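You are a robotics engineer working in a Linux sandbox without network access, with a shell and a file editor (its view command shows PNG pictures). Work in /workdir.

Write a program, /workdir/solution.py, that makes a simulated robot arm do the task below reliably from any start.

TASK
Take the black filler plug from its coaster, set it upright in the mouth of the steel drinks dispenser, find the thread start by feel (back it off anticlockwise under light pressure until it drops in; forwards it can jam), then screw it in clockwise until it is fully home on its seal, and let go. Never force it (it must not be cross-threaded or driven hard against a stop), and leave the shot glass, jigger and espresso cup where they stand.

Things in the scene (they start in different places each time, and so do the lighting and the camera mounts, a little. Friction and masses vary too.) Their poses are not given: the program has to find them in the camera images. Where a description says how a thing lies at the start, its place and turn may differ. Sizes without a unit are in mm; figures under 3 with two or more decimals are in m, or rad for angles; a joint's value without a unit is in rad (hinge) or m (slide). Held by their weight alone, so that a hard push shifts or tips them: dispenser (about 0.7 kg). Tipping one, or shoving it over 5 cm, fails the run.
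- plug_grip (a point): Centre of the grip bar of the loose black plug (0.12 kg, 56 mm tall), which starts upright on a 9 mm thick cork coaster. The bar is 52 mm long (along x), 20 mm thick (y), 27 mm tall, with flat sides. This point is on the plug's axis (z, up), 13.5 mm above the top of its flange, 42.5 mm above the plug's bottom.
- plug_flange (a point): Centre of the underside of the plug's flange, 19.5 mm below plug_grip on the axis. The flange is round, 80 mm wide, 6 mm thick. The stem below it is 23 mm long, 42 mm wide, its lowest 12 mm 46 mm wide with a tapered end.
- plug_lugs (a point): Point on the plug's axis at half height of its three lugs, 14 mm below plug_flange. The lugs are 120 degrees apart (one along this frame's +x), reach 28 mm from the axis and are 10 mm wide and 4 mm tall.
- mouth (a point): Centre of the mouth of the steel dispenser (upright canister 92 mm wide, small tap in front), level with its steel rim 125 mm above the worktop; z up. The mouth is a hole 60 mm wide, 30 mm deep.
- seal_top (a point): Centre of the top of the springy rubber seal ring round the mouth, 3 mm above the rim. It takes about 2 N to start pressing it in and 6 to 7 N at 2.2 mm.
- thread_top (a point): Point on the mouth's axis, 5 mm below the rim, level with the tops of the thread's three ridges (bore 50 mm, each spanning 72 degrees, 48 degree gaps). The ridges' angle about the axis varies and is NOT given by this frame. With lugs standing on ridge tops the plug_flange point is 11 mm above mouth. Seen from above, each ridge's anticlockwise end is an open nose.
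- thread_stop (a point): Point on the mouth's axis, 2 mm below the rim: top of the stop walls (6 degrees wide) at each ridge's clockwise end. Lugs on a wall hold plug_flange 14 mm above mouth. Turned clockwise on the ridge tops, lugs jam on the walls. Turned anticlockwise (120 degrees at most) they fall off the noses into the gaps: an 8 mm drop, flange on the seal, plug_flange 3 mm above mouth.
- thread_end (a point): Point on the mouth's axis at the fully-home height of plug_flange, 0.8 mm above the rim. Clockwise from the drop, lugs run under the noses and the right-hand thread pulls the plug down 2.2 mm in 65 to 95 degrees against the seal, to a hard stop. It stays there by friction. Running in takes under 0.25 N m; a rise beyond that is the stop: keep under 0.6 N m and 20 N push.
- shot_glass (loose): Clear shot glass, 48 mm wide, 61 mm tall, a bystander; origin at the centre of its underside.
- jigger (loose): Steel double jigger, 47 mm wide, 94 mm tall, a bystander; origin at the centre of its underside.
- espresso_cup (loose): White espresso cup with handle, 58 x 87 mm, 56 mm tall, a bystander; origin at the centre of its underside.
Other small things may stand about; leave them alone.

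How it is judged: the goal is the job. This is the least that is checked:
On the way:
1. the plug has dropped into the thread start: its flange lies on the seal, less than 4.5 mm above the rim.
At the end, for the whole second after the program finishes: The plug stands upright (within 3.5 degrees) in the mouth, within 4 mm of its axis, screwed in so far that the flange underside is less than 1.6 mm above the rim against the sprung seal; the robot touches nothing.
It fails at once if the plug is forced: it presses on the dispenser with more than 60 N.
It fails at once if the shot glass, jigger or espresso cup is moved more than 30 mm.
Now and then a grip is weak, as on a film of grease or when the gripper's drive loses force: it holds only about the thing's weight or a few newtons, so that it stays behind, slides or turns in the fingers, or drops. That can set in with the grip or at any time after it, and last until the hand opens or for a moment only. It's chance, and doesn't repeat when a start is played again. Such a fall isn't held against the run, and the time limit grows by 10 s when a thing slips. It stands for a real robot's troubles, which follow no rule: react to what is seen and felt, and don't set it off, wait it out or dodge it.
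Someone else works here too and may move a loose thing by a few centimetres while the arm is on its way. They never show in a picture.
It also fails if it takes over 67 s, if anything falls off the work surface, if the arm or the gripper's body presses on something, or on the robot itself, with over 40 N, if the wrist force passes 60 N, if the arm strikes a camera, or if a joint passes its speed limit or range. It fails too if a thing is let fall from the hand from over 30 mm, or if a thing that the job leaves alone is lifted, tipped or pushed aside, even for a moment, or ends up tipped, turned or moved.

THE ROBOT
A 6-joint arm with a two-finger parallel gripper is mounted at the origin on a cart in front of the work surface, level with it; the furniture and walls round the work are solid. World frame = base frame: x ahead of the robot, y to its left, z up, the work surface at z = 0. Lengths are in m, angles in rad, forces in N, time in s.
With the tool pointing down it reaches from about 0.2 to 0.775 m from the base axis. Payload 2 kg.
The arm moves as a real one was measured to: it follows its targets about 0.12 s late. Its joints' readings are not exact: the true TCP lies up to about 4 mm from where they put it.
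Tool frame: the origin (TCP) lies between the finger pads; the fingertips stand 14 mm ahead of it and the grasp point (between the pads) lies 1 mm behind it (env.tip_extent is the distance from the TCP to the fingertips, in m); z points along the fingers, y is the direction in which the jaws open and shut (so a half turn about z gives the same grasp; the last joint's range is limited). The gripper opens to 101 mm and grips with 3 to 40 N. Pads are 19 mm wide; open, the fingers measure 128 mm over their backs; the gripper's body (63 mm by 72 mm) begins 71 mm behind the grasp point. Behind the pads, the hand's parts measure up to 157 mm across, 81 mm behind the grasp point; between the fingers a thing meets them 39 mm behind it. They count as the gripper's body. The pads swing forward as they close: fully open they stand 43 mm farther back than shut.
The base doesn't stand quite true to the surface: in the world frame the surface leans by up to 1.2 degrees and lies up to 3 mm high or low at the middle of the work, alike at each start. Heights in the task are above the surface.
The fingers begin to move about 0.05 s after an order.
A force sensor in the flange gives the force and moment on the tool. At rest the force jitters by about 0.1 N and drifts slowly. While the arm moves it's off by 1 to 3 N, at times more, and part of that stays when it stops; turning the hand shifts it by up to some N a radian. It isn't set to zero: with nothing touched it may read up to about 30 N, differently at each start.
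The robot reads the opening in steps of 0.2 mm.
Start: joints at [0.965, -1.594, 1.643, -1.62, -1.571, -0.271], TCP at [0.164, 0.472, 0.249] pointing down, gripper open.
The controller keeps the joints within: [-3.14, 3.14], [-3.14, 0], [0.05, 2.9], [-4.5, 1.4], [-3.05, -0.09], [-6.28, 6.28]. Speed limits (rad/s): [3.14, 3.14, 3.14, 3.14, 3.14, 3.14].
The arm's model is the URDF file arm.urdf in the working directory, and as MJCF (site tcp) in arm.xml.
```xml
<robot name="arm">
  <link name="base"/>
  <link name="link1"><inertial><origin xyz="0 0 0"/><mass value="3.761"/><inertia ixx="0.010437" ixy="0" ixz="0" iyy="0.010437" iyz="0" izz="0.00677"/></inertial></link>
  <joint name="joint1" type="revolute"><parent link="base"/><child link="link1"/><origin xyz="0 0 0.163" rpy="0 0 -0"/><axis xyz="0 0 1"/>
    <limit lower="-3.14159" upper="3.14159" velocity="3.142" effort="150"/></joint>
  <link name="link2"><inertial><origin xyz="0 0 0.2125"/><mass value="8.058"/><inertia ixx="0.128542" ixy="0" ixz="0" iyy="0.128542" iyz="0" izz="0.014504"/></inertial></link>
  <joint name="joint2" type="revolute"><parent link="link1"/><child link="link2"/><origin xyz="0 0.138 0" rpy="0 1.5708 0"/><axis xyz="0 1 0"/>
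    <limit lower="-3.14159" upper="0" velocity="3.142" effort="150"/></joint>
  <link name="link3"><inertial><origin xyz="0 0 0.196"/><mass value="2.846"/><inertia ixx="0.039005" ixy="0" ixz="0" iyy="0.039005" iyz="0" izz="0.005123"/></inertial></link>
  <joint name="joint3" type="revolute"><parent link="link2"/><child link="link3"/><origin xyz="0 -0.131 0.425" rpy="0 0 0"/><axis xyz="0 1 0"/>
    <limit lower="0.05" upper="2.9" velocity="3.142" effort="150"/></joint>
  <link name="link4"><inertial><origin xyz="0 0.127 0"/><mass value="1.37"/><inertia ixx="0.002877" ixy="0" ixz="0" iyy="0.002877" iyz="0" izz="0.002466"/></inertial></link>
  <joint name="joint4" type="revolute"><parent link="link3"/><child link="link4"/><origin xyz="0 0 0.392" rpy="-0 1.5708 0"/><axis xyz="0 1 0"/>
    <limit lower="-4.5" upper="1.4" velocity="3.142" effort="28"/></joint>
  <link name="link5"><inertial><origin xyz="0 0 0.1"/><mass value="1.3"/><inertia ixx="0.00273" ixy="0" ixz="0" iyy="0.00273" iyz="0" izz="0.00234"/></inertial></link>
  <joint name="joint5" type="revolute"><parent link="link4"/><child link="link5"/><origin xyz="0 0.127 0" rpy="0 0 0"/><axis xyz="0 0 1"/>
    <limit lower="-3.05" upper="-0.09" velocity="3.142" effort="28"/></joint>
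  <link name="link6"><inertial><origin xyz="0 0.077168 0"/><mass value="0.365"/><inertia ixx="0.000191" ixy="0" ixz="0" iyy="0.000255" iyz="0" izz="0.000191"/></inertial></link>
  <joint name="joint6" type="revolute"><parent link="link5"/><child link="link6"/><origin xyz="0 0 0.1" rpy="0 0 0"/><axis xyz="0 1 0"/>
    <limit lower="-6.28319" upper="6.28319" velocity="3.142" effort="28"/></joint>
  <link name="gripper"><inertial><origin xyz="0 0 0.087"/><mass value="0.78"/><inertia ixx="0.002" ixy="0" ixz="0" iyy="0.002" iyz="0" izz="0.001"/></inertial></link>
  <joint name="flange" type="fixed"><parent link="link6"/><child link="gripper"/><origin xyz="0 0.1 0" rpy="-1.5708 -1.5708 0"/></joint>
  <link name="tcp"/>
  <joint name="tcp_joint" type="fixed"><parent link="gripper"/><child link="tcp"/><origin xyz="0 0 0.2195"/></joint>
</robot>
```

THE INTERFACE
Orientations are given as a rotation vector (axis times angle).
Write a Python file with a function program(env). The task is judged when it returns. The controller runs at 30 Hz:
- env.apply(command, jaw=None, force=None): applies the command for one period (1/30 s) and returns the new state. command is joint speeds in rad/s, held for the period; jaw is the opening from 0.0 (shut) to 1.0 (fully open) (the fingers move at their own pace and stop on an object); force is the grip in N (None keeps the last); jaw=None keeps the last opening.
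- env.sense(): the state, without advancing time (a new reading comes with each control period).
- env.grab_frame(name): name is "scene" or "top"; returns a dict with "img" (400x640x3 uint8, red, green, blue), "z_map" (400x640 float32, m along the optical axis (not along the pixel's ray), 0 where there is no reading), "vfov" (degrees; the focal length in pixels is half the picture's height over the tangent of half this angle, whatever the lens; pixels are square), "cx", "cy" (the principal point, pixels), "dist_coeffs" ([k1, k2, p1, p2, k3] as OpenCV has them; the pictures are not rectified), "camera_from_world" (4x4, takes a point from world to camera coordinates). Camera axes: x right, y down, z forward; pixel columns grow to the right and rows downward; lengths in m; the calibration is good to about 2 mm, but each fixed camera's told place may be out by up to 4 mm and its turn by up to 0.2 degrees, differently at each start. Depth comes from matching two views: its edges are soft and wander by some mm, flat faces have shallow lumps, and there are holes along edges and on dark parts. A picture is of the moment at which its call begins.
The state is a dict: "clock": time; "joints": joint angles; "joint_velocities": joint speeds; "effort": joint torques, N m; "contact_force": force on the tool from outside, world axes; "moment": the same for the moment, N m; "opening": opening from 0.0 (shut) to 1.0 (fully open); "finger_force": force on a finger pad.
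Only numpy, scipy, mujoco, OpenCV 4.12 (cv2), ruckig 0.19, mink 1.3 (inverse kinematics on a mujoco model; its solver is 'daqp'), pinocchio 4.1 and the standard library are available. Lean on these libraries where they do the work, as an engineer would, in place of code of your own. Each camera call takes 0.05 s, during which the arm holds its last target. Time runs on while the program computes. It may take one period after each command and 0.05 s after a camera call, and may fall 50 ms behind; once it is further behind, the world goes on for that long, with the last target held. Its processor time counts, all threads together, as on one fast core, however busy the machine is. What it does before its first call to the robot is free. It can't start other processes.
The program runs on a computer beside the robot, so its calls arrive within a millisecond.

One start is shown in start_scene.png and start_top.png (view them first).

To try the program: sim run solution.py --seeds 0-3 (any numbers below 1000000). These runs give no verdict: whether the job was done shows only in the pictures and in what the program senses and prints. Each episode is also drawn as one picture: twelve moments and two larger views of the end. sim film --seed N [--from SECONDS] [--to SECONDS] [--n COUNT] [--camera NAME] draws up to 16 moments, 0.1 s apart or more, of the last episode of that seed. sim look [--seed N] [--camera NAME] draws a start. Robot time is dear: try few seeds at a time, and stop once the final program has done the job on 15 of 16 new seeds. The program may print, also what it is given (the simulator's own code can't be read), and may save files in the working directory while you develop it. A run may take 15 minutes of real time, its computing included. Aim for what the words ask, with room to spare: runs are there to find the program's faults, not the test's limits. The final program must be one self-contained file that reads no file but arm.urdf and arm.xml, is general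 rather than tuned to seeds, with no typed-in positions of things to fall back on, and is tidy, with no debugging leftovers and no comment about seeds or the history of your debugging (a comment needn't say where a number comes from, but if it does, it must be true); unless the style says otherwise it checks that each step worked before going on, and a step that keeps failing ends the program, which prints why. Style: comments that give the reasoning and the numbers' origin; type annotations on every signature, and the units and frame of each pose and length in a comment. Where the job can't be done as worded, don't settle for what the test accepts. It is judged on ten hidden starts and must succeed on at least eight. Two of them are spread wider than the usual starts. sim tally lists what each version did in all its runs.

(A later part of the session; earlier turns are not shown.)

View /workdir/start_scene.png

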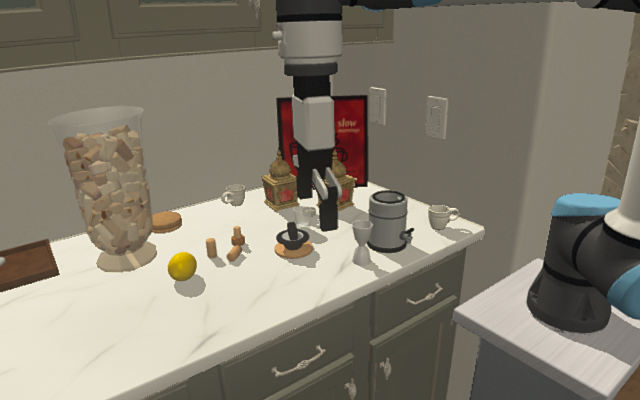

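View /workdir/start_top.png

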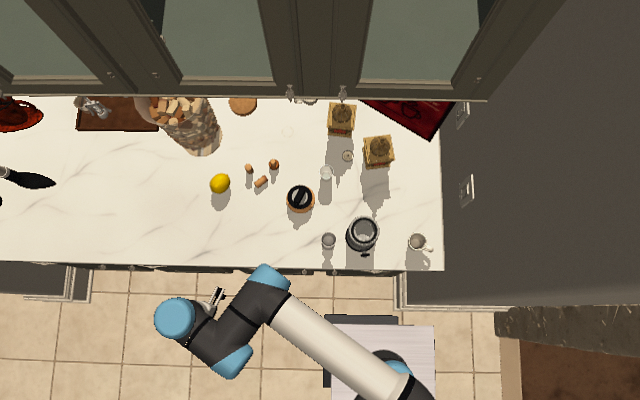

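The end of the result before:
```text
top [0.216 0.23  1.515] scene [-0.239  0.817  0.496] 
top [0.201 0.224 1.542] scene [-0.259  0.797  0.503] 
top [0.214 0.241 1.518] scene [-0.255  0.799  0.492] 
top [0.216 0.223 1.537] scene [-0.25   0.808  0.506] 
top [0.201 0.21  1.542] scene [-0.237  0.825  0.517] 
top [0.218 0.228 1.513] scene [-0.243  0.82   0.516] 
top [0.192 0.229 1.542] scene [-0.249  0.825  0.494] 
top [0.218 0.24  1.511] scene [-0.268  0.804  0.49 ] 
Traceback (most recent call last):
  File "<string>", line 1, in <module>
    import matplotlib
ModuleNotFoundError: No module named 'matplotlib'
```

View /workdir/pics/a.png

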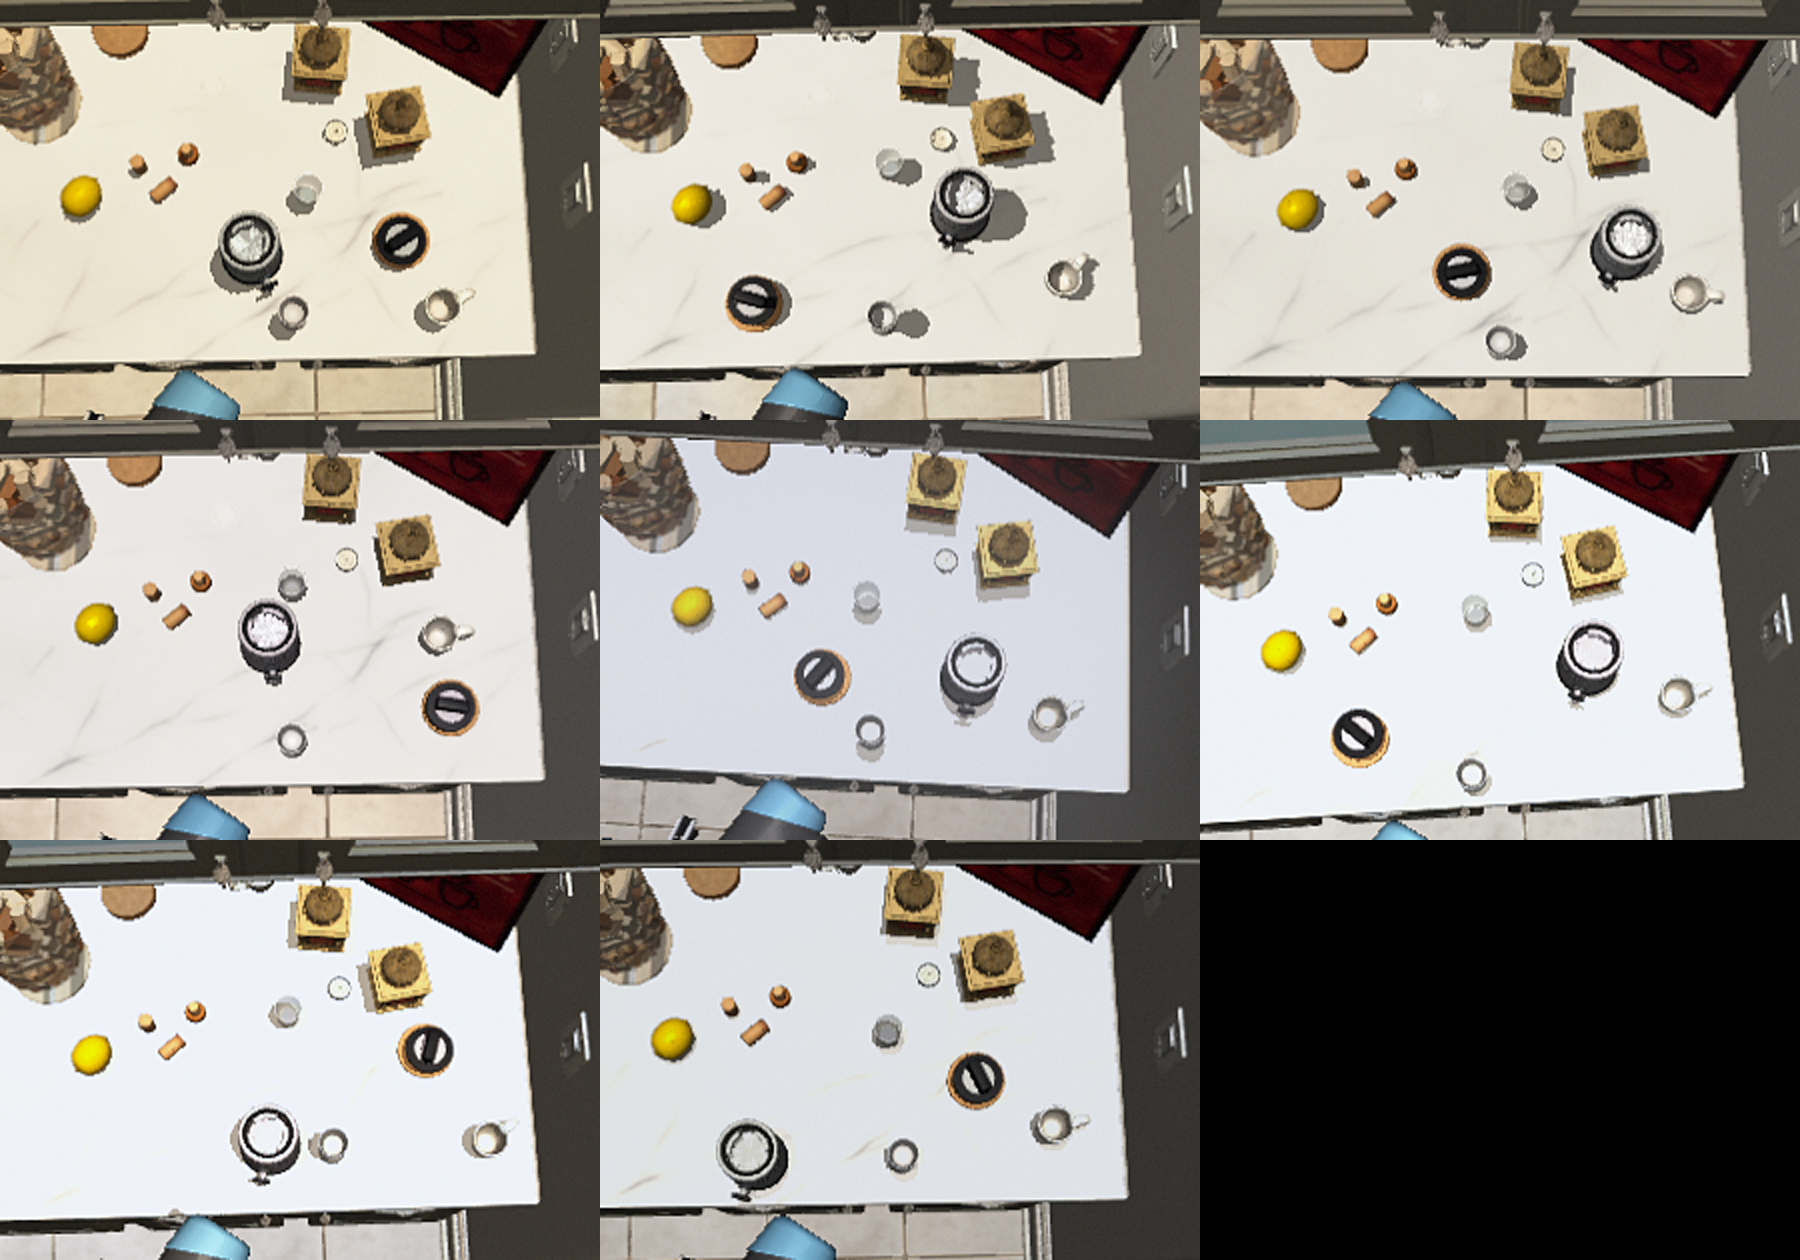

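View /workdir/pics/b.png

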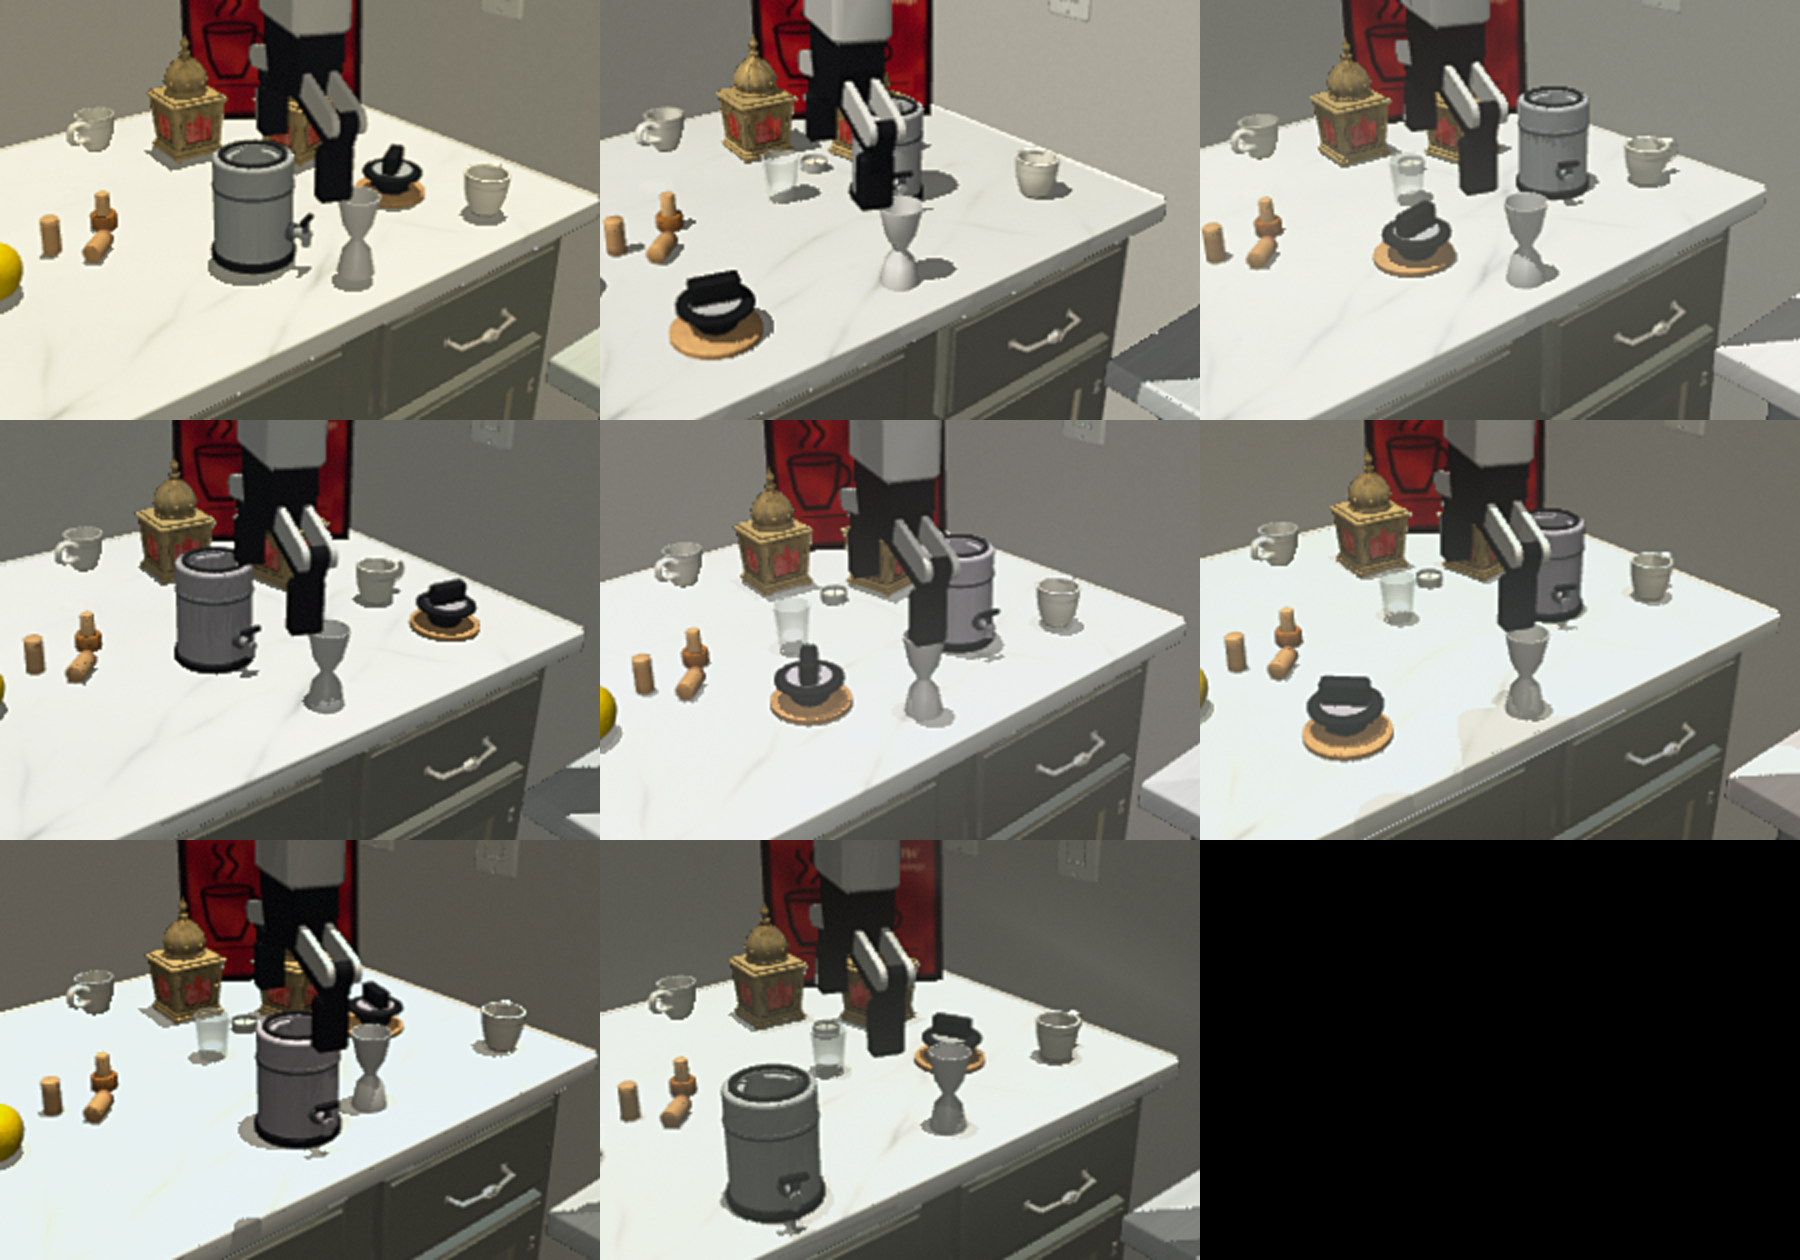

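```bash
cd /workdir; cat > vv.py <<'E'
import pickle,glob,numpy as np,cv2
D=[pickle.load(open(f,'rb')) for f in sorted(glob.glob('data/g_*'))]
def K(f):
    fl=200/np.tan(np.radians(f['vfov'])/2);return np.array([[fl,0,f['cx']],[0,fl,f['cy']],[0,0,1]])
def cloud(f):
    u,v=np.meshgrid(np.arange(640.),np.arange(400.))
    r=cv2.undistortPoints(np.stack([u,v],-1).reshape(-1,1,2),K(f),f['dist_coeffs']).reshape(400,640,2)
    z=f['z_map'];P=np.dstack([r*z[...,None],z]);T=np.linalg.inv(f['camera_from_world'])
    W=P@T[:3,:3].T+T[:3,3];W[z==0]=np.nan;return W
def proj(f,P):
    T=f['camera_from_world'];c=P@T[:3,:3].T+T[:3,3];n=c[...,:2]/c[...,2:];n=n*(1+f['dist_coeffs'][0]*(n**2).sum(-1,keepdims=True));k=K(f);return n*k[0,0]+k[:2,2]
if __name__=='__main__':
  rows=[]
  for d in D[:4]:
    r=[]
    for c,sl in(('top',np.s_[80:290,170:470]),('scene',np.s_[120:330,190:490])):
        W=cloud(d[c][0]);h=W[...,2][sl]
        im=cv2.applyColorMap(np.clip(np.nan_to_num(h+.02)/.18*255,0,255).astype('u1'),cv2.COLORMAP_TURBO);im[np.isnan(h)]=0
        r.append(cv2.resize(im,None,fx=2,fy=2,interpolation=0))
        m=(np.abs(W[...,2])<.02)&(W[...,0]>.38)&(W[...,0]<.75)&(W[...,1]>-.25)&(W[...,1]<.5)
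        p=W[m]
        for it in range(4):
            A=np.c_[p[:,0]-.5,p[:,1],np.ones(len(p))];co=np.linalg.lstsq(A,p[:,2],rcond=None)[0];e=p[:,2]-A@co;p=p[abs(e)<2.5*e.std()]
        print(c,co.round(4),e.std().round(4),np.nanstd((d[c][0]['z_map']-d[c][1]['z_map'])[m&(d[c][1]['z_map']>0)]).round(4),(d[c][0]['img']*1.-d[c][1]['img']).std())
    rows.append(np.hstack(r))
  cv2.imwrite('pics/a.png',np.vstack(rows))
  W=cloud(D[0]['top'][0]);
  h=W[...,2];im=cv2.applyColorMap(np.clip(np.nan_to_num(h+.02)/1.2*255,0,255).astype('u1'),cv2.COLORMAP_TURBO)
  for v in range(0,300,15):print(v,W[v,[250,340,420,445,470,520]].round(2).tolist())
E
python vv.py
```

View /workdir/pics/a.png

```text
top [-0.0036 -0.0158 -0.0003] 0.0039 0.0054 1.6610550026373296
scene [-0.0008 -0.0187 -0.0008] 0.0021 0.0045 1.027244636745073
top [-0.0051 -0.0185  0.0057] 0.0039 0.0054 1.6420482571963348
scene [-0.0001 -0.0184 -0.0003] 0.002 0.0047 1.0256316179426577
top [-0.0041 -0.018   0.0079] 0.0038 0.0053 1.6299695757002133
scene [-0.0062 -0.0181  0.0026] 0.0018 0.0042 0.9566670582122533
top [-0.0048 -0.0204  0.0078] 0.0038 0.0054 1.6154195767458843
scene [-0.0006 -0.0241  0.0062] 0.0017 0.0042 1.0721176046631062
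0 [[0.67, 0.31, 0.84], [0.67, 0.17, 0.84], [0.9, -0.05, 0.5], [0.9, -0.12, 0.5], [0.88, -0.16, 0.54], [0.69, -0.14, 0.82]]
15 [[0.67, 0.32, 0.8], [0.67, 0.17, 0.8], [0.86, -0.05, 0.5], [0.86, -0.11, 0.5], [0.69, -0.06, 0.78], [0.69, -0.16, 0.77]]
30 [[nan, nan, nan], [0.67, 0.16, 0.75], [0.82, -0.05, 0.5], [0.83, -0.11, 0.5], [0.67, -0.07, 0.75], [0.69, -0.18, 0.72]]
45 [[0.79, 0.35, 0.49], [0.68, 0.16, 0.69], [0.78, -0.05, 0.5], [0.78, -0.11, 0.5], [0.67, -0.09, 0.7], [0.67, -0.19, 0.7]]
60 [[0.75, 0.35, 0.49], [0.67, 0.16, 0.64], [0.75, -0.04, 0.5], [0.68, -0.07, 0.62], [0.67, -0.11, 0.64], [0.64, -0.18, 0.7]]
75 [[0.68, 0.35, 0.56], [0.67, 0.15, 0.58], [0.68, -0.03, 0.56], [0.67, -0.08, 0.58], [0.69, -0.15, 0.53], [0.61, -0.18, 0.7]]
90 [[0.68, 0.35, 0.48], [nan, nan, nan], [nan, nan, nan], [0.73, -0.14, 0.37], [0.7, -0.19, 0.42], [0.58, -0.18, 0.69]]
105 [[0.85, 0.41, -0.01], [0.8, 0.11, 0.1], [0.78, -0.13, 0.13], [0.74, -0.18, 0.23], [0.67, -0.19, 0.4], [0.56, -0.18, 0.69]]
120 [[0.79, 0.41, -0.01], [0.75, 0.11, 0.08], [0.76, -0.15, 0.06], [0.71, -0.19, 0.18], [0.63, -0.19, 0.4], [0.53, -0.18, 0.68]]
135 [[0.74, 0.41, -0.01], [0.73, 0.11, -0.0], [0.73, -0.16, 0.0], [0.67, -0.19, 0.18], [0.59, -0.19, 0.4], [0.5, -0.18, 0.67]]
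150 [[0.68, 0.41, -0.01], [0.68, 0.11, 0.0], [0.68, -0.16, -0.01], [0.63, -0.19, 0.16], [0.56, -0.19, 0.38], [0.47, -0.18, 0.66]]
165 [[0.63, 0.41, -0.01], [0.63, 0.11, -0.0], [0.62, -0.15, 0.01], [0.58, -0.19, 0.15], [0.52, -0.19, 0.38], [0.45, -0.18, 0.65]]
180 [[0.58, 0.41, 0.0], [0.58, 0.11, 0.0], [0.57, -0.15, 0.01], [0.54, -0.19, 0.14], [0.48, -0.18, 0.37], [0.42, -0.18, 0.65]]
195 [[0.53, 0.41, -0.01], [0.53, 0.12, -0.0], [0.52, -0.15, -0.0], [0.49, -0.19, 0.14], [0.45, -0.19, 0.36], [0.39, -0.18, 0.64]]
210 [[0.48, 0.41, -0.01], [0.48, 0.12, 0.0], [0.47, -0.15, -0.0], [0.45, -0.19, 0.12], [0.41, -0.19, 0.35], [0.36, -0.18, 0.63]]
225 [[0.43, 0.41, 0.0], [0.43, 0.12, -0.0], [0.42, -0.14, -0.0], [0.41, -0.19, 0.11], [0.37, -0.19, 0.34], [0.33, -0.18, 0.63]]
240 [[nan, nan, nan], [0.38, 0.12, 0.01], [0.37, -0.14, -0.0], [0.36, -0.19, 0.1], [0.34, -0.19, 0.32], [0.31, -0.19, 0.62]]
255 [[0.34, 0.41, -0.01], [0.33, 0.12, -0.0], [0.32, -0.14, 0.01], [0.32, -0.19, 0.1], [0.3, -0.19, 0.32], [0.28, -0.18, 0.61]]
270 [[nan, nan, nan], [0.32, 0.06, -0.92], [0.29, -0.2, -0.27], [0.27, -0.19, 0.09], [0.26, -0.19, 0.31], [0.25, -0.18, 0.61]]
285 [[0.23, 0.34, 0.59], [0.25, 0.06, -0.92], [0.23, -0.2, -0.29], [0.23, -0.19, 0.06], [0.22, -0.19, 0.29], [nan, nan, nan]]
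```

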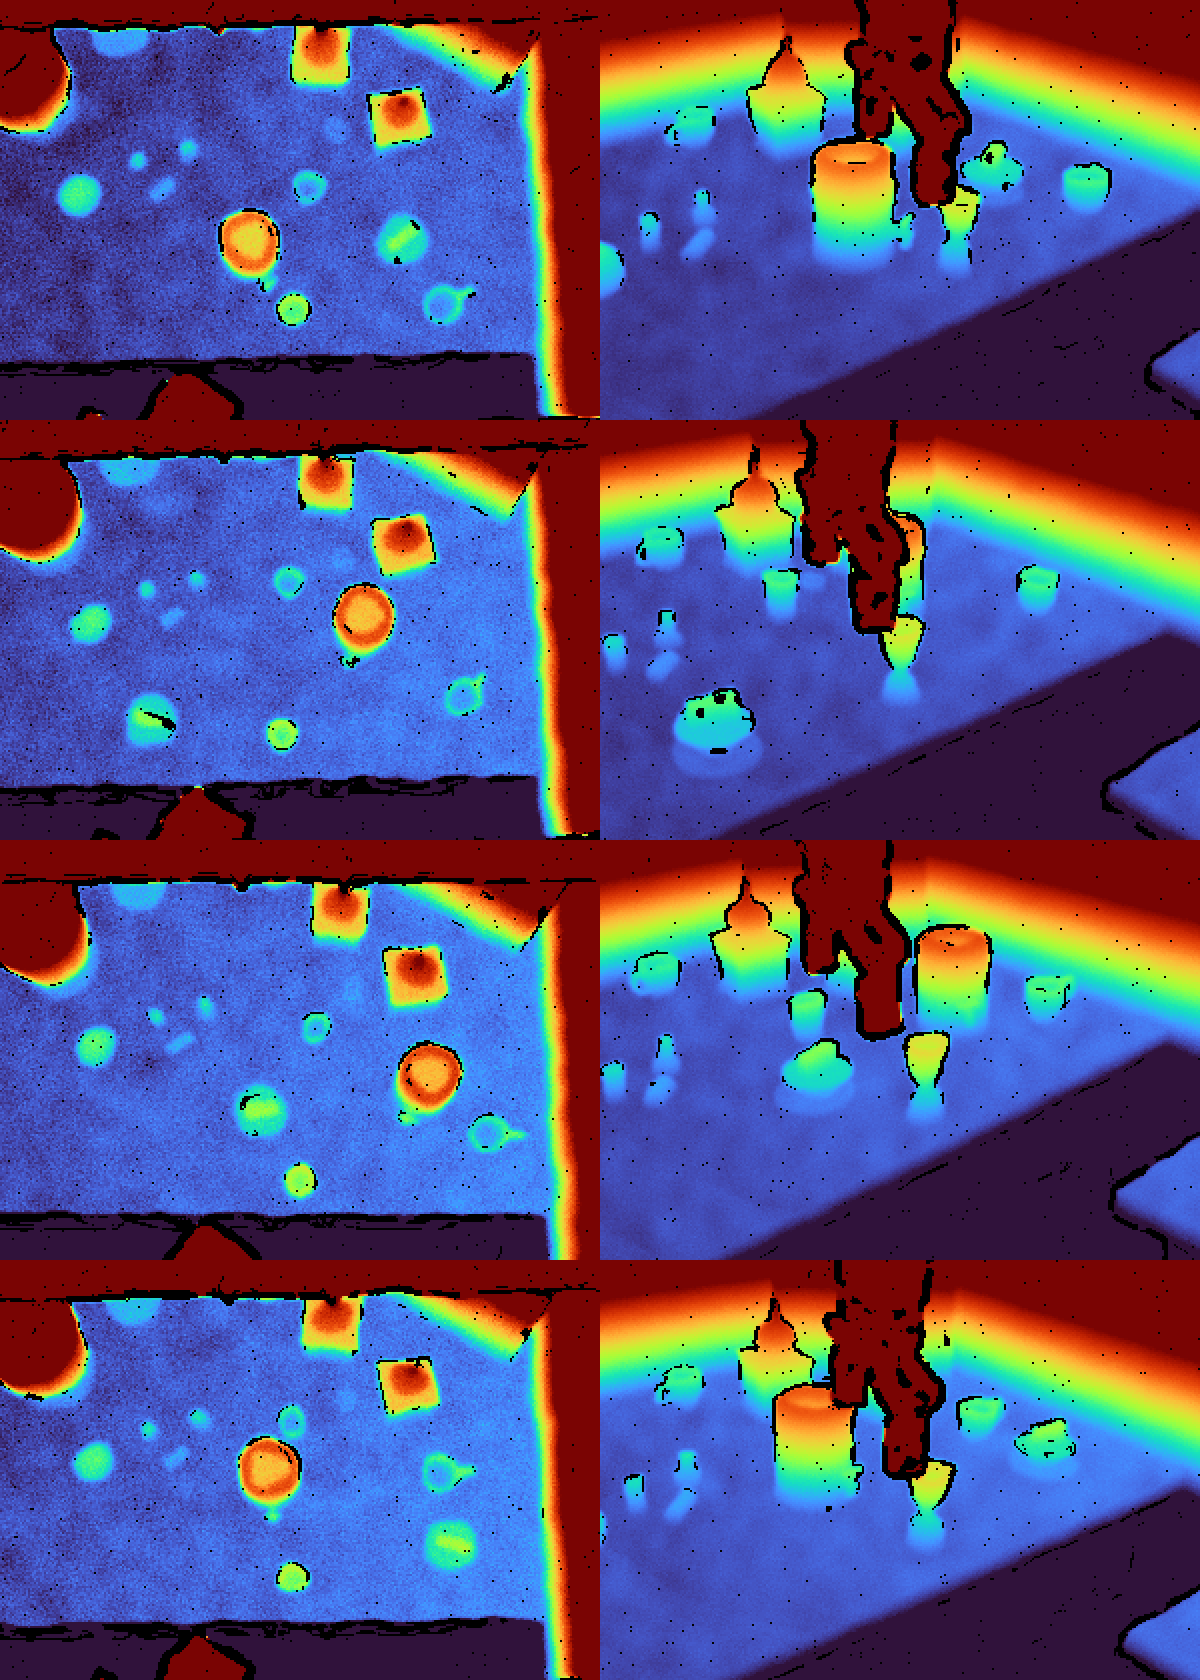

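```bash
cd /workdir; cat > v2.py <<'E'
from vv import *
def ortho(f,img,c,h,half,res):
    g=np.arange(-half,half+1e-9,res);X,Y=np.meshgrid(c[0]-g,c[1]-g,indexing='ij')
    P=np.dstack([X,Y,0.003-0.003*(X-.5)-0.019*Y+h]);uv=proj(f,P).astype('f4')
    return cv2.remap(img,uv[...,0],uv[...,1],cv2.INTER_CUBIC),P
r1=[];r2=[]
for d in D:
    f=d['top'][0];img=np.mean([x['img'] for x in d['top']],0).astype('f4');W=cloud(f)
    H=W[...,2]-(0.003-0.003*(W[...,0]-.5)-0.019*W[...,1]);ok=(W[...,0]>.33)&(W[...,0]<.64)&(W[...,1]>-.16)&(W[...,1]<.36)
    for hh,m,r in((.038,ok&(H>.025)&(H<.075)&(img.mean(2)<70),r1),(.128,ok&(H>.11)&(H<.14),r2)):
        n,l,st,ce=cv2.connectedComponentsWithStats(m.astype('u1'));k=1+np.argmax(st[1:,4]);c=np.nanmean(W[l==k],0);print(c.round(3),end=' ')
        o,P=ortho(f,img,c,hh,.06,.0003);r.append(np.clip(o,0,255).astype('u1'))
    print()
cv2.imwrite('pics/a.png',np.vstack([np.hstack(r1[:4]),np.hstack(r1[4:]),np.hstack(r2[:4]),np.hstack(r2[4:])])[...,::-1])
E
python v2.py
```

View /workdir/pics/a.png

```text
[0.499 0.022 0.045] [0.485 0.264 0.117] 
[0.53  0.081 0.052] [0.568 0.091 0.124] 
[0.482 0.262 0.047] [0.525 0.01  0.127] 
[ 0.439 -0.045  0.05 ] [0.549 0.241 0.122] 
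[0.481 0.311 0.055] [0.496 0.069 0.125] 
[0.5   0.054 0.051] [0.525 0.044 0.121] 
[ 0.573 -0.023  0.045] [0.426 0.242 0.117] 
[0.517 0.046 0.047] [0.392 0.358 0.115]
```

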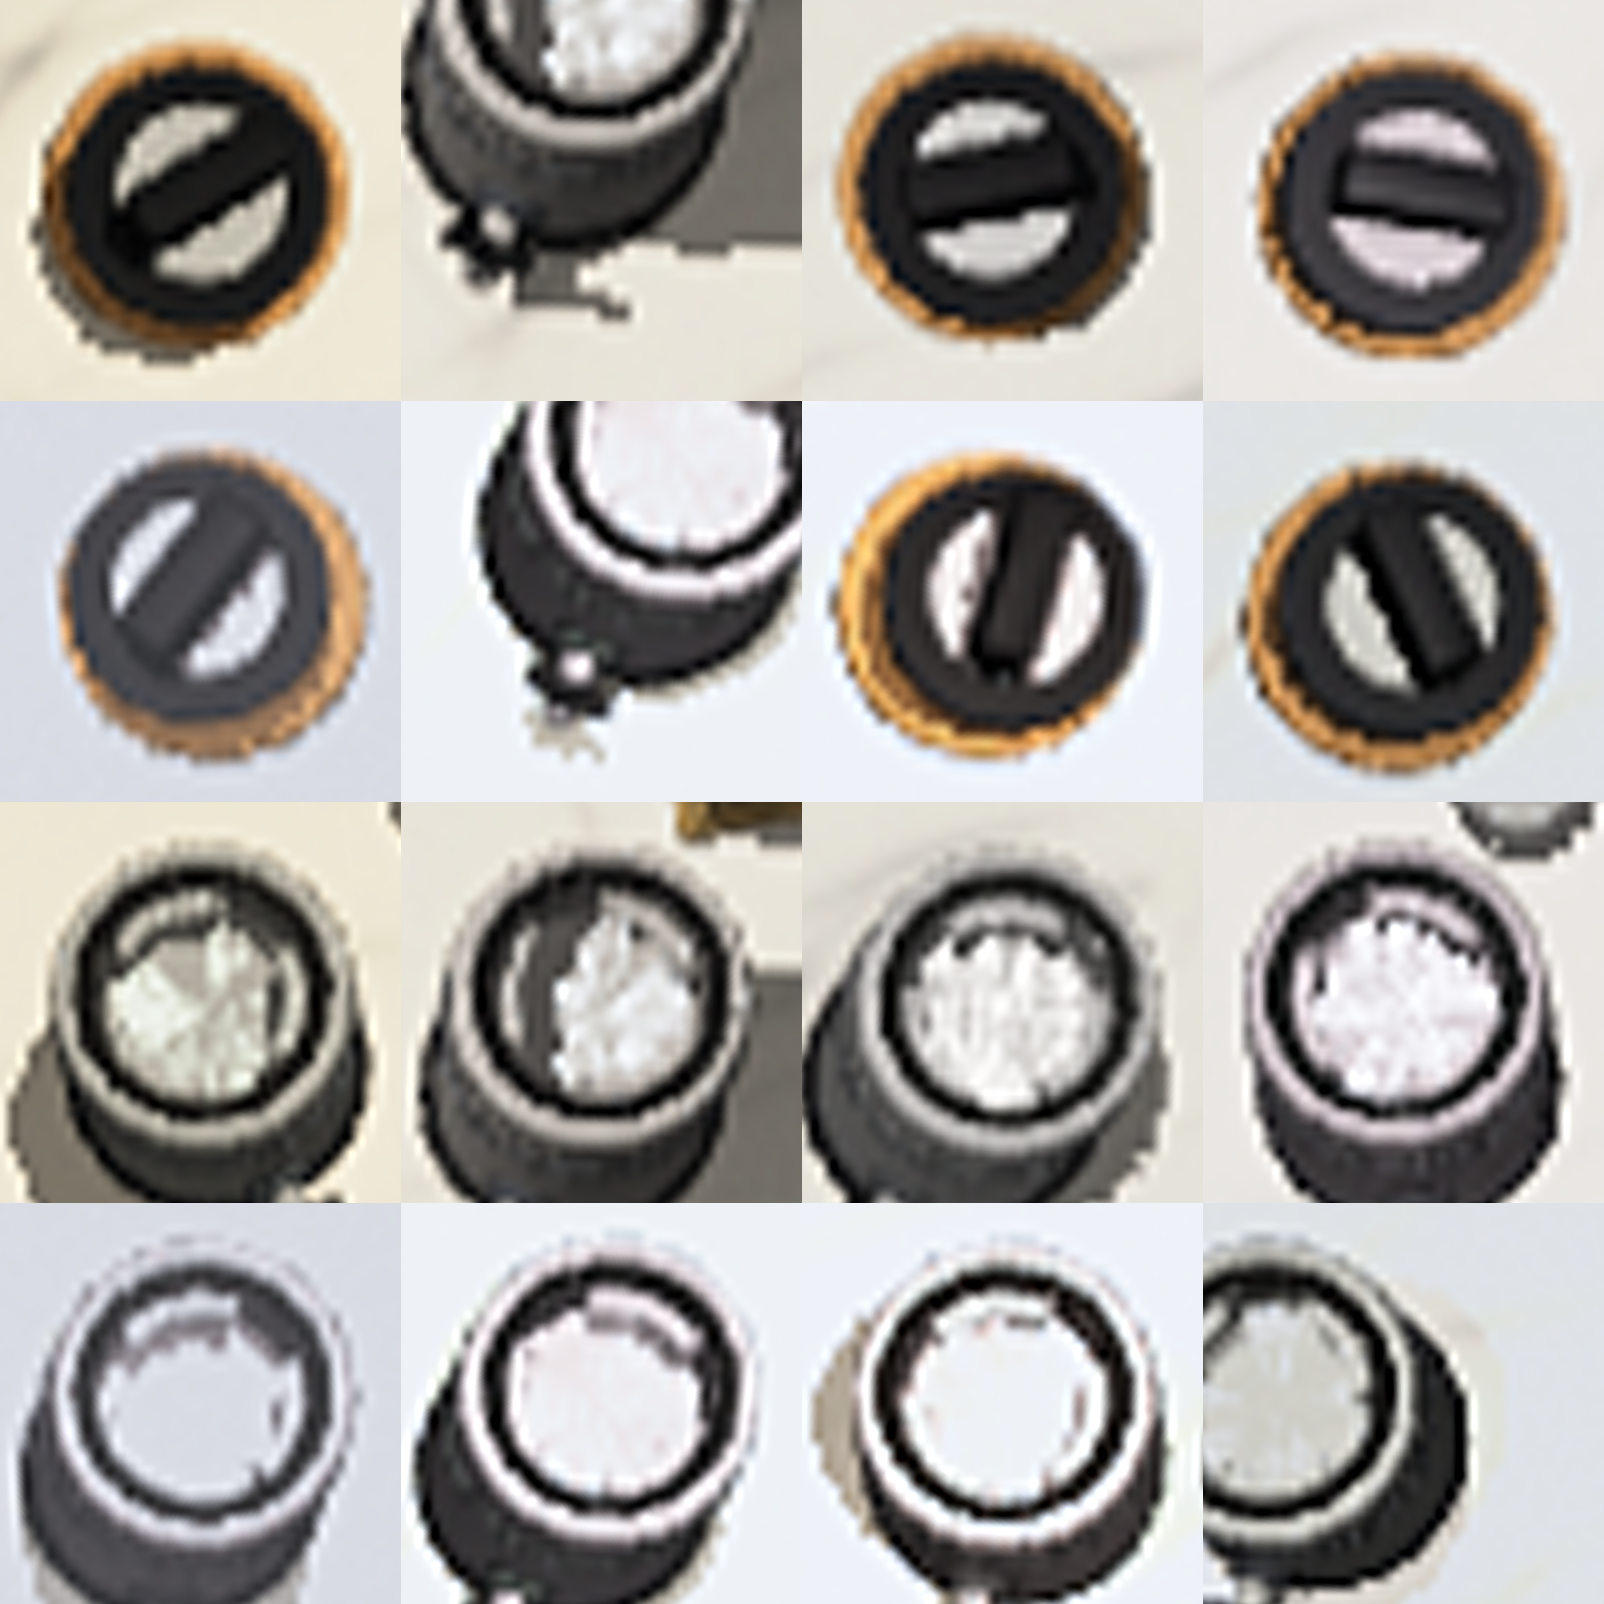

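```bash
cd /workdir; cat > lib.py <<'E'
from __future__ import annotations
import numpy as np, cv2, mujoco, mink, ruckig
from scipy import ndimage, optimize
from scipy.spatial.transform import Rotation
DT=1/30
class View:
    def __init__(self, frames):
        f=frames[0]
        self.focal=f['img'].shape[0]/2/np.tan(np.radians(f['vfov'])/2)
        self.K=np.array([[self.focal,0,f['cx']],[0,self.focal,f['cy']],[0,0,1]])
        self.dist=np.asarray(f['dist_coeffs'],float)
        self.T=np.asarray(f['camera_from_world']); self.eye=np.linalg.inv(self.T)[:3,3]
        self.rgb=np.mean([x['img'] for x in frames],0).astype('f4')
        self.value=self.rgb.max(2)
        z=np.array([x['z_map'] for x in frames]); n=(z>0).sum(0)
        z=np.where(n>0,z.sum(0)/np.maximum(n,1),np.nan)
        u,v=np.meshgrid(np.arange(640.),np.arange(400.))
        r=cv2.undistortPoints(np.stack([u,v],-1).reshape(-1,1,2),self.K,self.dist).reshape(400,640,2)
        self.rays=np.dstack([r,np.ones((400,640))])@self.T[:3,:3]
        self.cloud=self.eye+self.rays*z[...,None]
    def project(self,P):
        c=P@self.T[:3,:3].T+self.T[:3,3];n=c[...,:2]/c[...,2:];n=n*(1+self.dist[0]*(n**2).sum(-1,keepdims=True));return n*self.focal+self.K[:2,2]
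    def sample(self,im,P,order=1):
        uv=self.project(P);return ndimage.map_coordinates(im,[uv[...,1],uv[...,0]],order=order,mode='nearest')
def fit_plane(v):
    p=v.cloud[::2,::2].reshape(-1,3);p=p[(abs(p[:,2])<.025)&(np.hypot(p[:,0],p[:,1])<.775)&(p[:,0]>.33)]
    for it in range(5):
        A=np.c_[p[:,:2],np.ones(len(p))];co=np.linalg.lstsq(A,p[:,2],rcond=None)[0];e=p[:,2]-A@co;p=p[abs(e)<2.5*e.std()]
    return co
def lift(pl,xy,h):
    xy=np.asarray(xy);return np.concatenate([xy,(xy@pl[:2]+pl[2]+h)[...,None]],-1)
RES=.002
GX,GY=np.meshgrid(np.arange(.25,.78,RES),np.arange(-.3,.55,RES),indexing='ij');G=np.dstack([GX,GY])
def ring(a,b):
    g=np.arange(-30,31)*RES;r=np.hypot(*np.meshgrid(g,g));k=((r>=a)&(r<b)).astype('f4');return k/k.sum()
def maps(v,pl,h):
    uv=v.project(lift(pl,G,h)).astype('f4')
    H=(v.cloud[...,2]-v.cloud[...,:2]@pl[:2]-pl[2]).astype('f4')
    return cv2.remap(v.value,uv[...,0],uv[...,1],1),cv2.remap(H,uv[...,0],uv[...,1],0)
def mean(im,a,b): return cv2.filter2D(im.astype('f4'),-1,ring(a,b))
def edge_fit(v,pl,xy,h,r,sign,span=.005):
    a=np.linspace(0,2*np.pi,90,endpoint=False);d=np.c_[np.cos(a),np.sin(a)];s=np.arange(-span,span+1e-9,.00025)
    for it in range(3):
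        prof=v.sample(v.value,lift(pl,xy+d[:,None]*(r+s)[None,:,None],h))
        g=sign*ndimage.gaussian_filter1d(prof,5,axis=1,order=1,mode='nearest');k=g.argmax(1);w=g.max(1)
        ok=(w>.35*np.percentile(w,75))&(k>2)&(k<len(s)-3)
        f=optimize.least_squares(lambda x:d[ok]@x[:2]+x[2]-s[k[ok]],np.zeros(3),loss='cauchy',f_scale=.0007)
        xy=xy+f.x[:2];r+=f.x[2]
    return xy,r,(abs(f.fun)<.0012).sum()/90
def find_mouth(v,pl):
    I,H=maps(v,pl,.127)
    sc=mean(abs(H-.124)<.014,.031,.042)*mean(abs(H-.097)<.014,0,.018)*np.clip(mean(I,.040,.045)-mean(I,.032,.038),0,None)
    i=np.unravel_index(sc.argmax(),sc.shape)
    return G[i],sc[i],edge_fit(v,pl,G[i],.1265,.039,1)
def find_plug(v,pl):
    I,H=maps(v,pl,.038)
    sc=mean(~(abs(H-.045)>.027),0,.036)*mean(I<100,.029,.038)*np.clip(mean(I,.016,.026)-mean(I,.029,.038),0,None)
    i=np.unravel_index(sc.argmax(),sc.shape)
    e=edge_fit(v,pl,G[i],.038,.027,-1);o=edge_fit(v,pl,G[i],.036,.040,1)
    xy=e[0];g=np.arange(-.025,.0251,.001);q=np.dstack(np.meshgrid(g,g)).reshape(-1,2);q=q[np.hypot(*q.T)<.025]
    P=lift(pl,xy+q,.038);val=v.sample(v.value,P);ray=v.eye-P.mean(0);sh=ray[:2]/ray[2]*.025
    best=[]
    ang=np.radians(np.arange(0,180,1.))
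    for a in ang:
        n=np.array([-np.sin(a),np.cos(a)]);t=np.clip((abs((q+sh/2)@n)-.010-abs(sh@n)/2)/.004+.5,0,1);best.append(np.corrcoef(t,val)[0,1])
    return G[i],sc[i],e,o,ang[np.argmax(best)],max(best)
E
cat > t1.py <<'E'
from lib import *
import pickle,glob,time
np.set_printoptions(precision=4,suppress=True,linewidth=200,legacy='1.25')
for fn in sorted(glob.glob('data/g_*')):
    d=pickle.load(open(fn,'rb'));t=time.process_time();v=View(d['top']);s=View(d['scene']);pl=(fit_plane(v)+fit_plane(s))/2
    print(fit_plane(v),fit_plane(s));print(' M',find_mouth(v,pl));print(' P',find_plug(v,pl),time.process_time()-t)
E
python t1.py
```

```text
[-0.003  -0.0172  0.0011] [-0.0029 -0.017   0.    ]
 M (array([0.488, 0.264]), 112.3495, (array([0.4886, 0.2635]), 0.03877419575744503, 0.9444444444444444))
 P (array([0.502, 0.022]), 92.973, (array([0.5022, 0.0217]), 0.026124349934101232, 0.6888888888888889), (array([0.5016, 0.0223]), 0.03997710204629969, 0.8777777777777778), 2.1467549799530254, 0.9855290216922791) 0.35671100700000014
[-0.0012 -0.0179  0.0059] [-0.0009 -0.0168 -0.0004]
 M (array([0.572, 0.092]), 127.02146, (array([0.5719, 0.0913]), 0.03902495877164625, 0.9888888888888889))
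 P (array([0.428, 0.432]), 92.52091, (array([0.4281, 0.432 ]), 0.025978372314110595, 0.6777777777777778), (array([0.4277, 0.4314]), 0.04012413129737564, 0.7888888888888889), 1.2740903539558606, 0.9744760222047825) 0.30972876800000004
[-0.0024 -0.0184  0.0088] [-0.0054 -0.0172  0.0049]
 M (array([0.526, 0.008]), 116.02706, (array([0.5259, 0.0082]), 0.038741793024924066, 0.9888888888888889))
 P (array([0.484, 0.266]), 87.90574, (array([0.4851, 0.2652]), 0.026047104660778145, 0.6555555555555556), (array([0.4843, 0.2647]), 0.04010119981392174, 0.7444444444444445), 1.7802358370342162, 0.9752297677907454) 0.2840205040000001
[-0.0033 -0.0203  0.009 ] [-0.0003 -0.0219  0.0059]
 M (array([0.552, 0.244]), 116.50283, (array([0.5516, 0.2434]), 0.03867756291942141, 0.9666666666666667))
 P (array([ 0.44 , -0.046]), 77.33754, (array([ 0.4394, -0.0476]), 0.026030686388695913, 0.6666666666666666), (array([ 0.4384, -0.0463]), 0.040776954717044366, 0.7222222222222222), 1.3962634015954636, 0.9692774775462965) 0.23934167499999992
[-0.0004 -0.0219  0.0075] [-0.0004 -0.0193  0.0063]
 M (array([0.498, 0.068]), 103.91118, (array([0.4987, 0.0681]), 0.03875692472745972, 0.9888888888888889))
 P (array([0.484, 0.312]), 70.62125, (array([0.4845, 0.3113]), 0.02597880658726408, 0.6111111111111112), (array([0.4839, 0.3115]), 0.04015448912179365, 0.9222222222222223), 2.478367537831948, 0.9723074540331177) 0.2609851810000001
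[-0.002  -0.0179  0.0021] [-0.005  -0.0195  0.0077]
 M (array([0.53 , 0.042]), 133.5226, (array([0.5297, 0.0408]), 0.03855934468427257, 0.9777777777777777))
 P (array([0.438, 0.41 ]), 113.26512, (array([0.4391, 0.4114]), 0.02595674044736048, 0.6555555555555556), (array([0.4383, 0.4109]), 0.039620858751644325, 0.8222222222222222), 0.8377580409572782, 0.9885207262952882) 0.25547138899999977
[-0.0033 -0.0203  0.002 ] [ 0.001  -0.0199  0.0042]
 M (array([0.428, 0.242]), 147.07341, (array([0.429 , 0.2417]), 0.038418664735213916, 0.9888888888888889))
 P (array([ 0.574, -0.026]), 101.355354, (array([ 0.5752, -0.0274]), 0.026158304852845385, 0.6444444444444445), (array([ 0.5738, -0.0262]), 0.0400983698225459, 0.7888888888888889), 2.827433388230814, 0.9353177934102365) 0.26813984599999996
[ 0.0012 -0.0173  0.0041] [ 0.001  -0.0188  0.0004]
 M (array([0.396, 0.398]), 121.65933, (array([0.3951, 0.3991]), 0.038794754806197033, 0.9777777777777777))
 P (array([0.516, 0.042]), 76.537704, (array([0.5173, 0.0432]), 0.02582947407404259, 0.6111111111111112), (array([0.5161, 0.0444]), 0.04100902516148448, 0.6555555555555556), 0.4363323129985824, 0.970728195150603) 0.2836714930000004
```

```bash
cd /workdir; cat > armlib.py <<'E'
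class Arm:
    def __init__(s,env):
        s.m=mujoco.MjModel.from_xml_path('arm.xml');s.d=mujoco.MjData(s.m);s.env=env
        s.st=env.sense();s.q=s.st['joints'].copy();s.log=[];s.tag='';s.level=np.eye(3)
        p,R=s.fk(s.q);s.x=np.r_[p,np.arctan2(R[1,0],R[0,0]),0,0]
    def fk(s,q):
        s.d.qpos[:]=q;mujoco.mj_kinematics(s.m,s.d);mujoco.mj_comPos(s.m,s.d);return s.d.site_xpos[0].copy(),s.d.site_xmat[0].reshape(3,3).copy()
    def rot(s,x): return Rotation.from_rotvec([x[4],x[5],0]).as_matrix()@Rotation.from_euler('xz',[np.pi,x[3]]).as_matrix()
    def ik(s,x):
        q=s.q.copy();R=s.rot(x);J=np.zeros((6,6))
        for i in range(3):
            p,r=s.fk(q);mujoco.mj_jacSite(s.m,s.d,J[:3],J[3:],0);q+=np.linalg.solve(J,np.r_[x[:3]-p,Rotation.from_matrix(R@r.T).as_rotvec()])
        return q
    def step(s,x=None,jaw=None,force=None):
        if x is not None:s.x=np.array(x)
        v=np.clip((s.ik(s.x)-s.q)/DT,-2.5,2.5);s.q=s.q+v*DT
        s.st=s.env.apply(v,jaw=jaw,force=force);p,R=s.fk(s.st['joints'])
        s.log.append(dict(s.st,x=s.x.copy(),p=p,R=R,qc=s.q.copy(),tag=s.tag))
    def wait(s,t,**k):
        for i in range(round(t/DT)):s.step(**k)
    def move(s,x,v=.4,**k):
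        i=ruckig.InputParameter(6);i.current_position=s.x;i.target_position=x;i.max_velocity=[v]*3+[1.8,1,1];i.max_acceleration=[1.]*3+[5,3,3];i.max_jerk=[8.]*3+[40,20,20];i.synchronization=ruckig.Synchronization.Phase
        t=ruckig.Trajectory(6);ruckig.Ruckig(6).calculate(i,t)
        for n in range(1,int(t.duration/DT)+2):s.step(t.at_time(min(n*DT,t.duration))[0],**k)
E
cat > e1b.py <<'E'
import pickle
def program(env):
    a=Arm(env);F={}
    def snap(n,k=2):
        F[n]=dict(top=[env.grab_frame('top') for _ in range(k)],scene=[env.grab_frame('scene') for _ in range(k)],x=a.x.copy(),q=a.st['joints'].copy());return F[n]
    f=snap('start');v=View(f['top']);pl=(fit_plane(v)+fit_plane(View(f['scene'])))/2
    m=lift(pl,find_mouth(v,pl)[2][0],.125);P=find_plug(v,pl);p=lift(pl,P[2][0],.0555);yaw=a.x[3]+(P[4]-a.x[3]+np.pi/2)%np.pi-np.pi/2
    tilt=[pl[1],-pl[0]];print(m,p,yaw,a.x)
    a.tag='go';a.move(np.r_[p[:2],.24,yaw,tilt],jaw=.46);a.wait(.3);snap('hi')
    a.move(np.r_[p+[0,0,.04],yaw,tilt]);a.wait(.4);snap('lo')
    a.tag='touch';f0=a.st['contact_force'][2]
    while a.st['contact_force'][2]-f0<4 and a.x[2]>p[2]-.02:a.step(a.x-[0,0,.012*DT,0,0,0])
    a.wait(.3);print('touch',a.x[2]-p[2]);a.move(a.x+[0,0,.008,0,0,0]);a.wait(.3)
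    a.tag='close';a.wait(1.2,jaw=0,force=30);zg=a.x[2]-p[2]+.0555-.032;snap('grip')
    a.tag='lift';a.move(np.r_[a.x[:2],m[2]+zg+.05,yaw,tilt]);a.wait(.4)
    a.tag='carry';a.move(np.r_[m[:2],a.x[2:]]);a.wait(.4);snap('over')
    a.tag='turn';a.move(a.x+[0,0,0,np.pi/2,0,0]);a.wait(.4);snap('over90')
    a.move(a.x-[0,0,0,np.pi/2,0,0]);a.move(np.r_[m[:2],m[2]+zg+.032,a.x[3:]]);a.wait(.5);snap('near')
    a.tag='insert';f0=a.st['contact_force'][2]
    while a.st['contact_force'][2]-f0<4 and a.x[2]>m[2]+zg-.002:a.step(a.x-[0,0,.006*DT,0,0,0])
    a.wait(.5);print('h',a.x[2]-m[2]-zg);snap('in')
    a.tag='back'
    if a.x[2]-m[2]-zg>.006:
      for i in range(170):
        fz=a.st['contact_force'][2]-f0
        a.step(a.x+[0,0,np.clip((fz-5)*.001,-.01,.01)*DT,.4*DT,0,0])
        if a.x[2]-m[2]-zg<.006:break
    a.tag='seat'
    for i in range(45):
        fz=a.st['contact_force'][2]-f0
        a.step(a.x+[0,0,np.clip((fz-4)*.001,-.01,.01)*DT,0,0,0])
    a.tag='screw';t0=a.st['moment'][2]
    for i in range(170):
        fz=a.st['contact_force'][2]-f0
        a.step(a.x+[0,0,np.clip((fz-6)*.0005,-.01,.01)*DT,-.4*DT,0,0])
        if abs(a.st['moment'][2]-t0)>.35:break
    a.wait(.5);snap('home');a.tag='open';a.wait(1,jaw=.46);a.move(a.x+[0,0,.06,0,0,0]);a.wait(.3);snap('end')
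    pickle.dump(dict(F=F,log=a.log,m=m,p=p,zg=zg,pl=pl),open('data/e1_%d.pkl'%(p[1]*1000),'wb'))
E
cat lib.py armlib.py e1b.py > e1.py; sim run e1.py --seeds 0-1; ls data pics
cat > plot.py <<'E'
import numpy as np,cv2
def plot(t,series,fn,tags=None,W=1800,H=190):
    out=[]
    for name,Y in series:
        Y=np.array(Y,float).reshape(len(t),-1);im=np.full((H,W,3),255,'u1');lo,hi=np.nanmin(Y),np.nanmax(Y)+1e-9
        X=(70+(t-t[0])/(t[-1]-t[0])*(W-80))
        for s in range(int(t[0])+1,int(t[-1])+1):
            x=int(np.interp(s,t,X));cv2.line(im,(x,0),(x,H),(230,)*3);cv2.putText(im,str(s),(x,H-2),0,.35,(0,0,0))
        for v in np.linspace(lo,hi,5):
            y=int(H-15-(v-lo)/(hi-lo)*(H-30));cv2.line(im,(70,y),(W,y),(220,)*3);cv2.putText(im,'%.3g'%v,(2,y+4),0,.4,(0,0,0))
        for k in range(Y.shape[1]):cv2.polylines(im,[np.c_[X,H-15-(Y[:,k]-lo)/(hi-lo)*(H-30)].astype('i4')],False,[(0,0,255),(0,160,0),(255,0,0),(0,0,0)][k%4],1,cv2.LINE_AA)
        if tags:
            for i in range(1,len(t)):
                if tags[i]!=tags[i-1]:cv2.line(im,(int(X[i]),0),(int(X[i]),H),(200,100,200));cv2.putText(im,tags[i],(int(X[i]),24),0,.4,(150,0,150))
        cv2.putText(im,name,(75,12),0,.5,(0,0,0));out.append(im)
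    cv2.imwrite(fn,np.vstack(out))
E
```

```text
seed 0: stopped at 33.46 s: the program stopped with an error, or used up its computing time (33.46 s, 0.09 s of it while the program computed)
  peaks (forces smoothed over 0.04 s; joint_speed as a share of its limit): {'wrist_N': 22.08, 'joint_speed': 0.57}
  printed:
    Traceback (most recent call last):
      File "/workdir/e1.py", line 128, in program
        pickle.dump(dict(F=F,log=a.log,m=m,p=p,zg=zg,pl=pl),open('data/e1_%d.pkl'%(p[1]*1000),'wb'))
        ~~~~~~~~~~~^^^^^^^^^^^^^^^^^^^^^^^^^^^^^^^^^^^^^^^^^^^^^^^^^^^^^^^^^^^^^^^^^^^^^^^^^^^^^^^^^
    OSError: [Errno 27] File too large
    [0.52590177 0.00823568 0.12972745] [0.48504543 0.26515962 0.05575289] 1.7802358370342164 [0.16427955 0.4722296  0.24898283 1.23600367 0.         0.        ]
    touch -0.01159999999999968
    h 0.010399999999999389
seed 1: stopped at 33.36 s: the program stopped with an error, or used up its computing time (33.36 s, 0.12 s of it while the program computed)
  peaks (forces smoothed over 0.04 s; joint_speed as a share of its limit): {'wrist_N': 19.39, 'joint_speed': 0.64}
  printed:
    Traceback (most recent call last):
      File "/workdir/e1.py", line 128, in program
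        pickle.dump(dict(F=F,log=a.log,m=m,p=p,zg=zg,pl=pl),open('data/e1_%d.pkl'%(p[1]*1000),'wb'))
        ~~~~~~~~~~~^^^^^^^^^^^^^^^^^^^^^^^^^^^^^^^^^^^^^^^^^^^^^^^^^^^^^^^^^^^^^^^^^^^^^^^^^^^^^^^^^
    OSError: [Errno 27] File too large
    [0.48862416 0.26355861 0.11966957] [0.5022422  0.02167194 0.05424995] 2.146754979953025 [0.1642762  0.47223491 0.24898873 1.23600367 0.         0.        ]
    touch -0.0055999999999997024
    h 0.009799999999999372
seed 0 drawn, picture: /workdir/pics/film_10_0.png
seed 1 drawn, picture: /workdir/pics/film_10_1.png
2 run
data:
e1_21.pkl
e1_265.pkl
g_218126230.pkl
g_218126268.pkl
g_218126490.pkl
g_218126710.pkl
g_218143263.pkl
g_218143400.pkl
g_218143490.pkl
g_218144794.pkl

pics:
a.png
b.png
film_10_0.png
film_10_1.png
```

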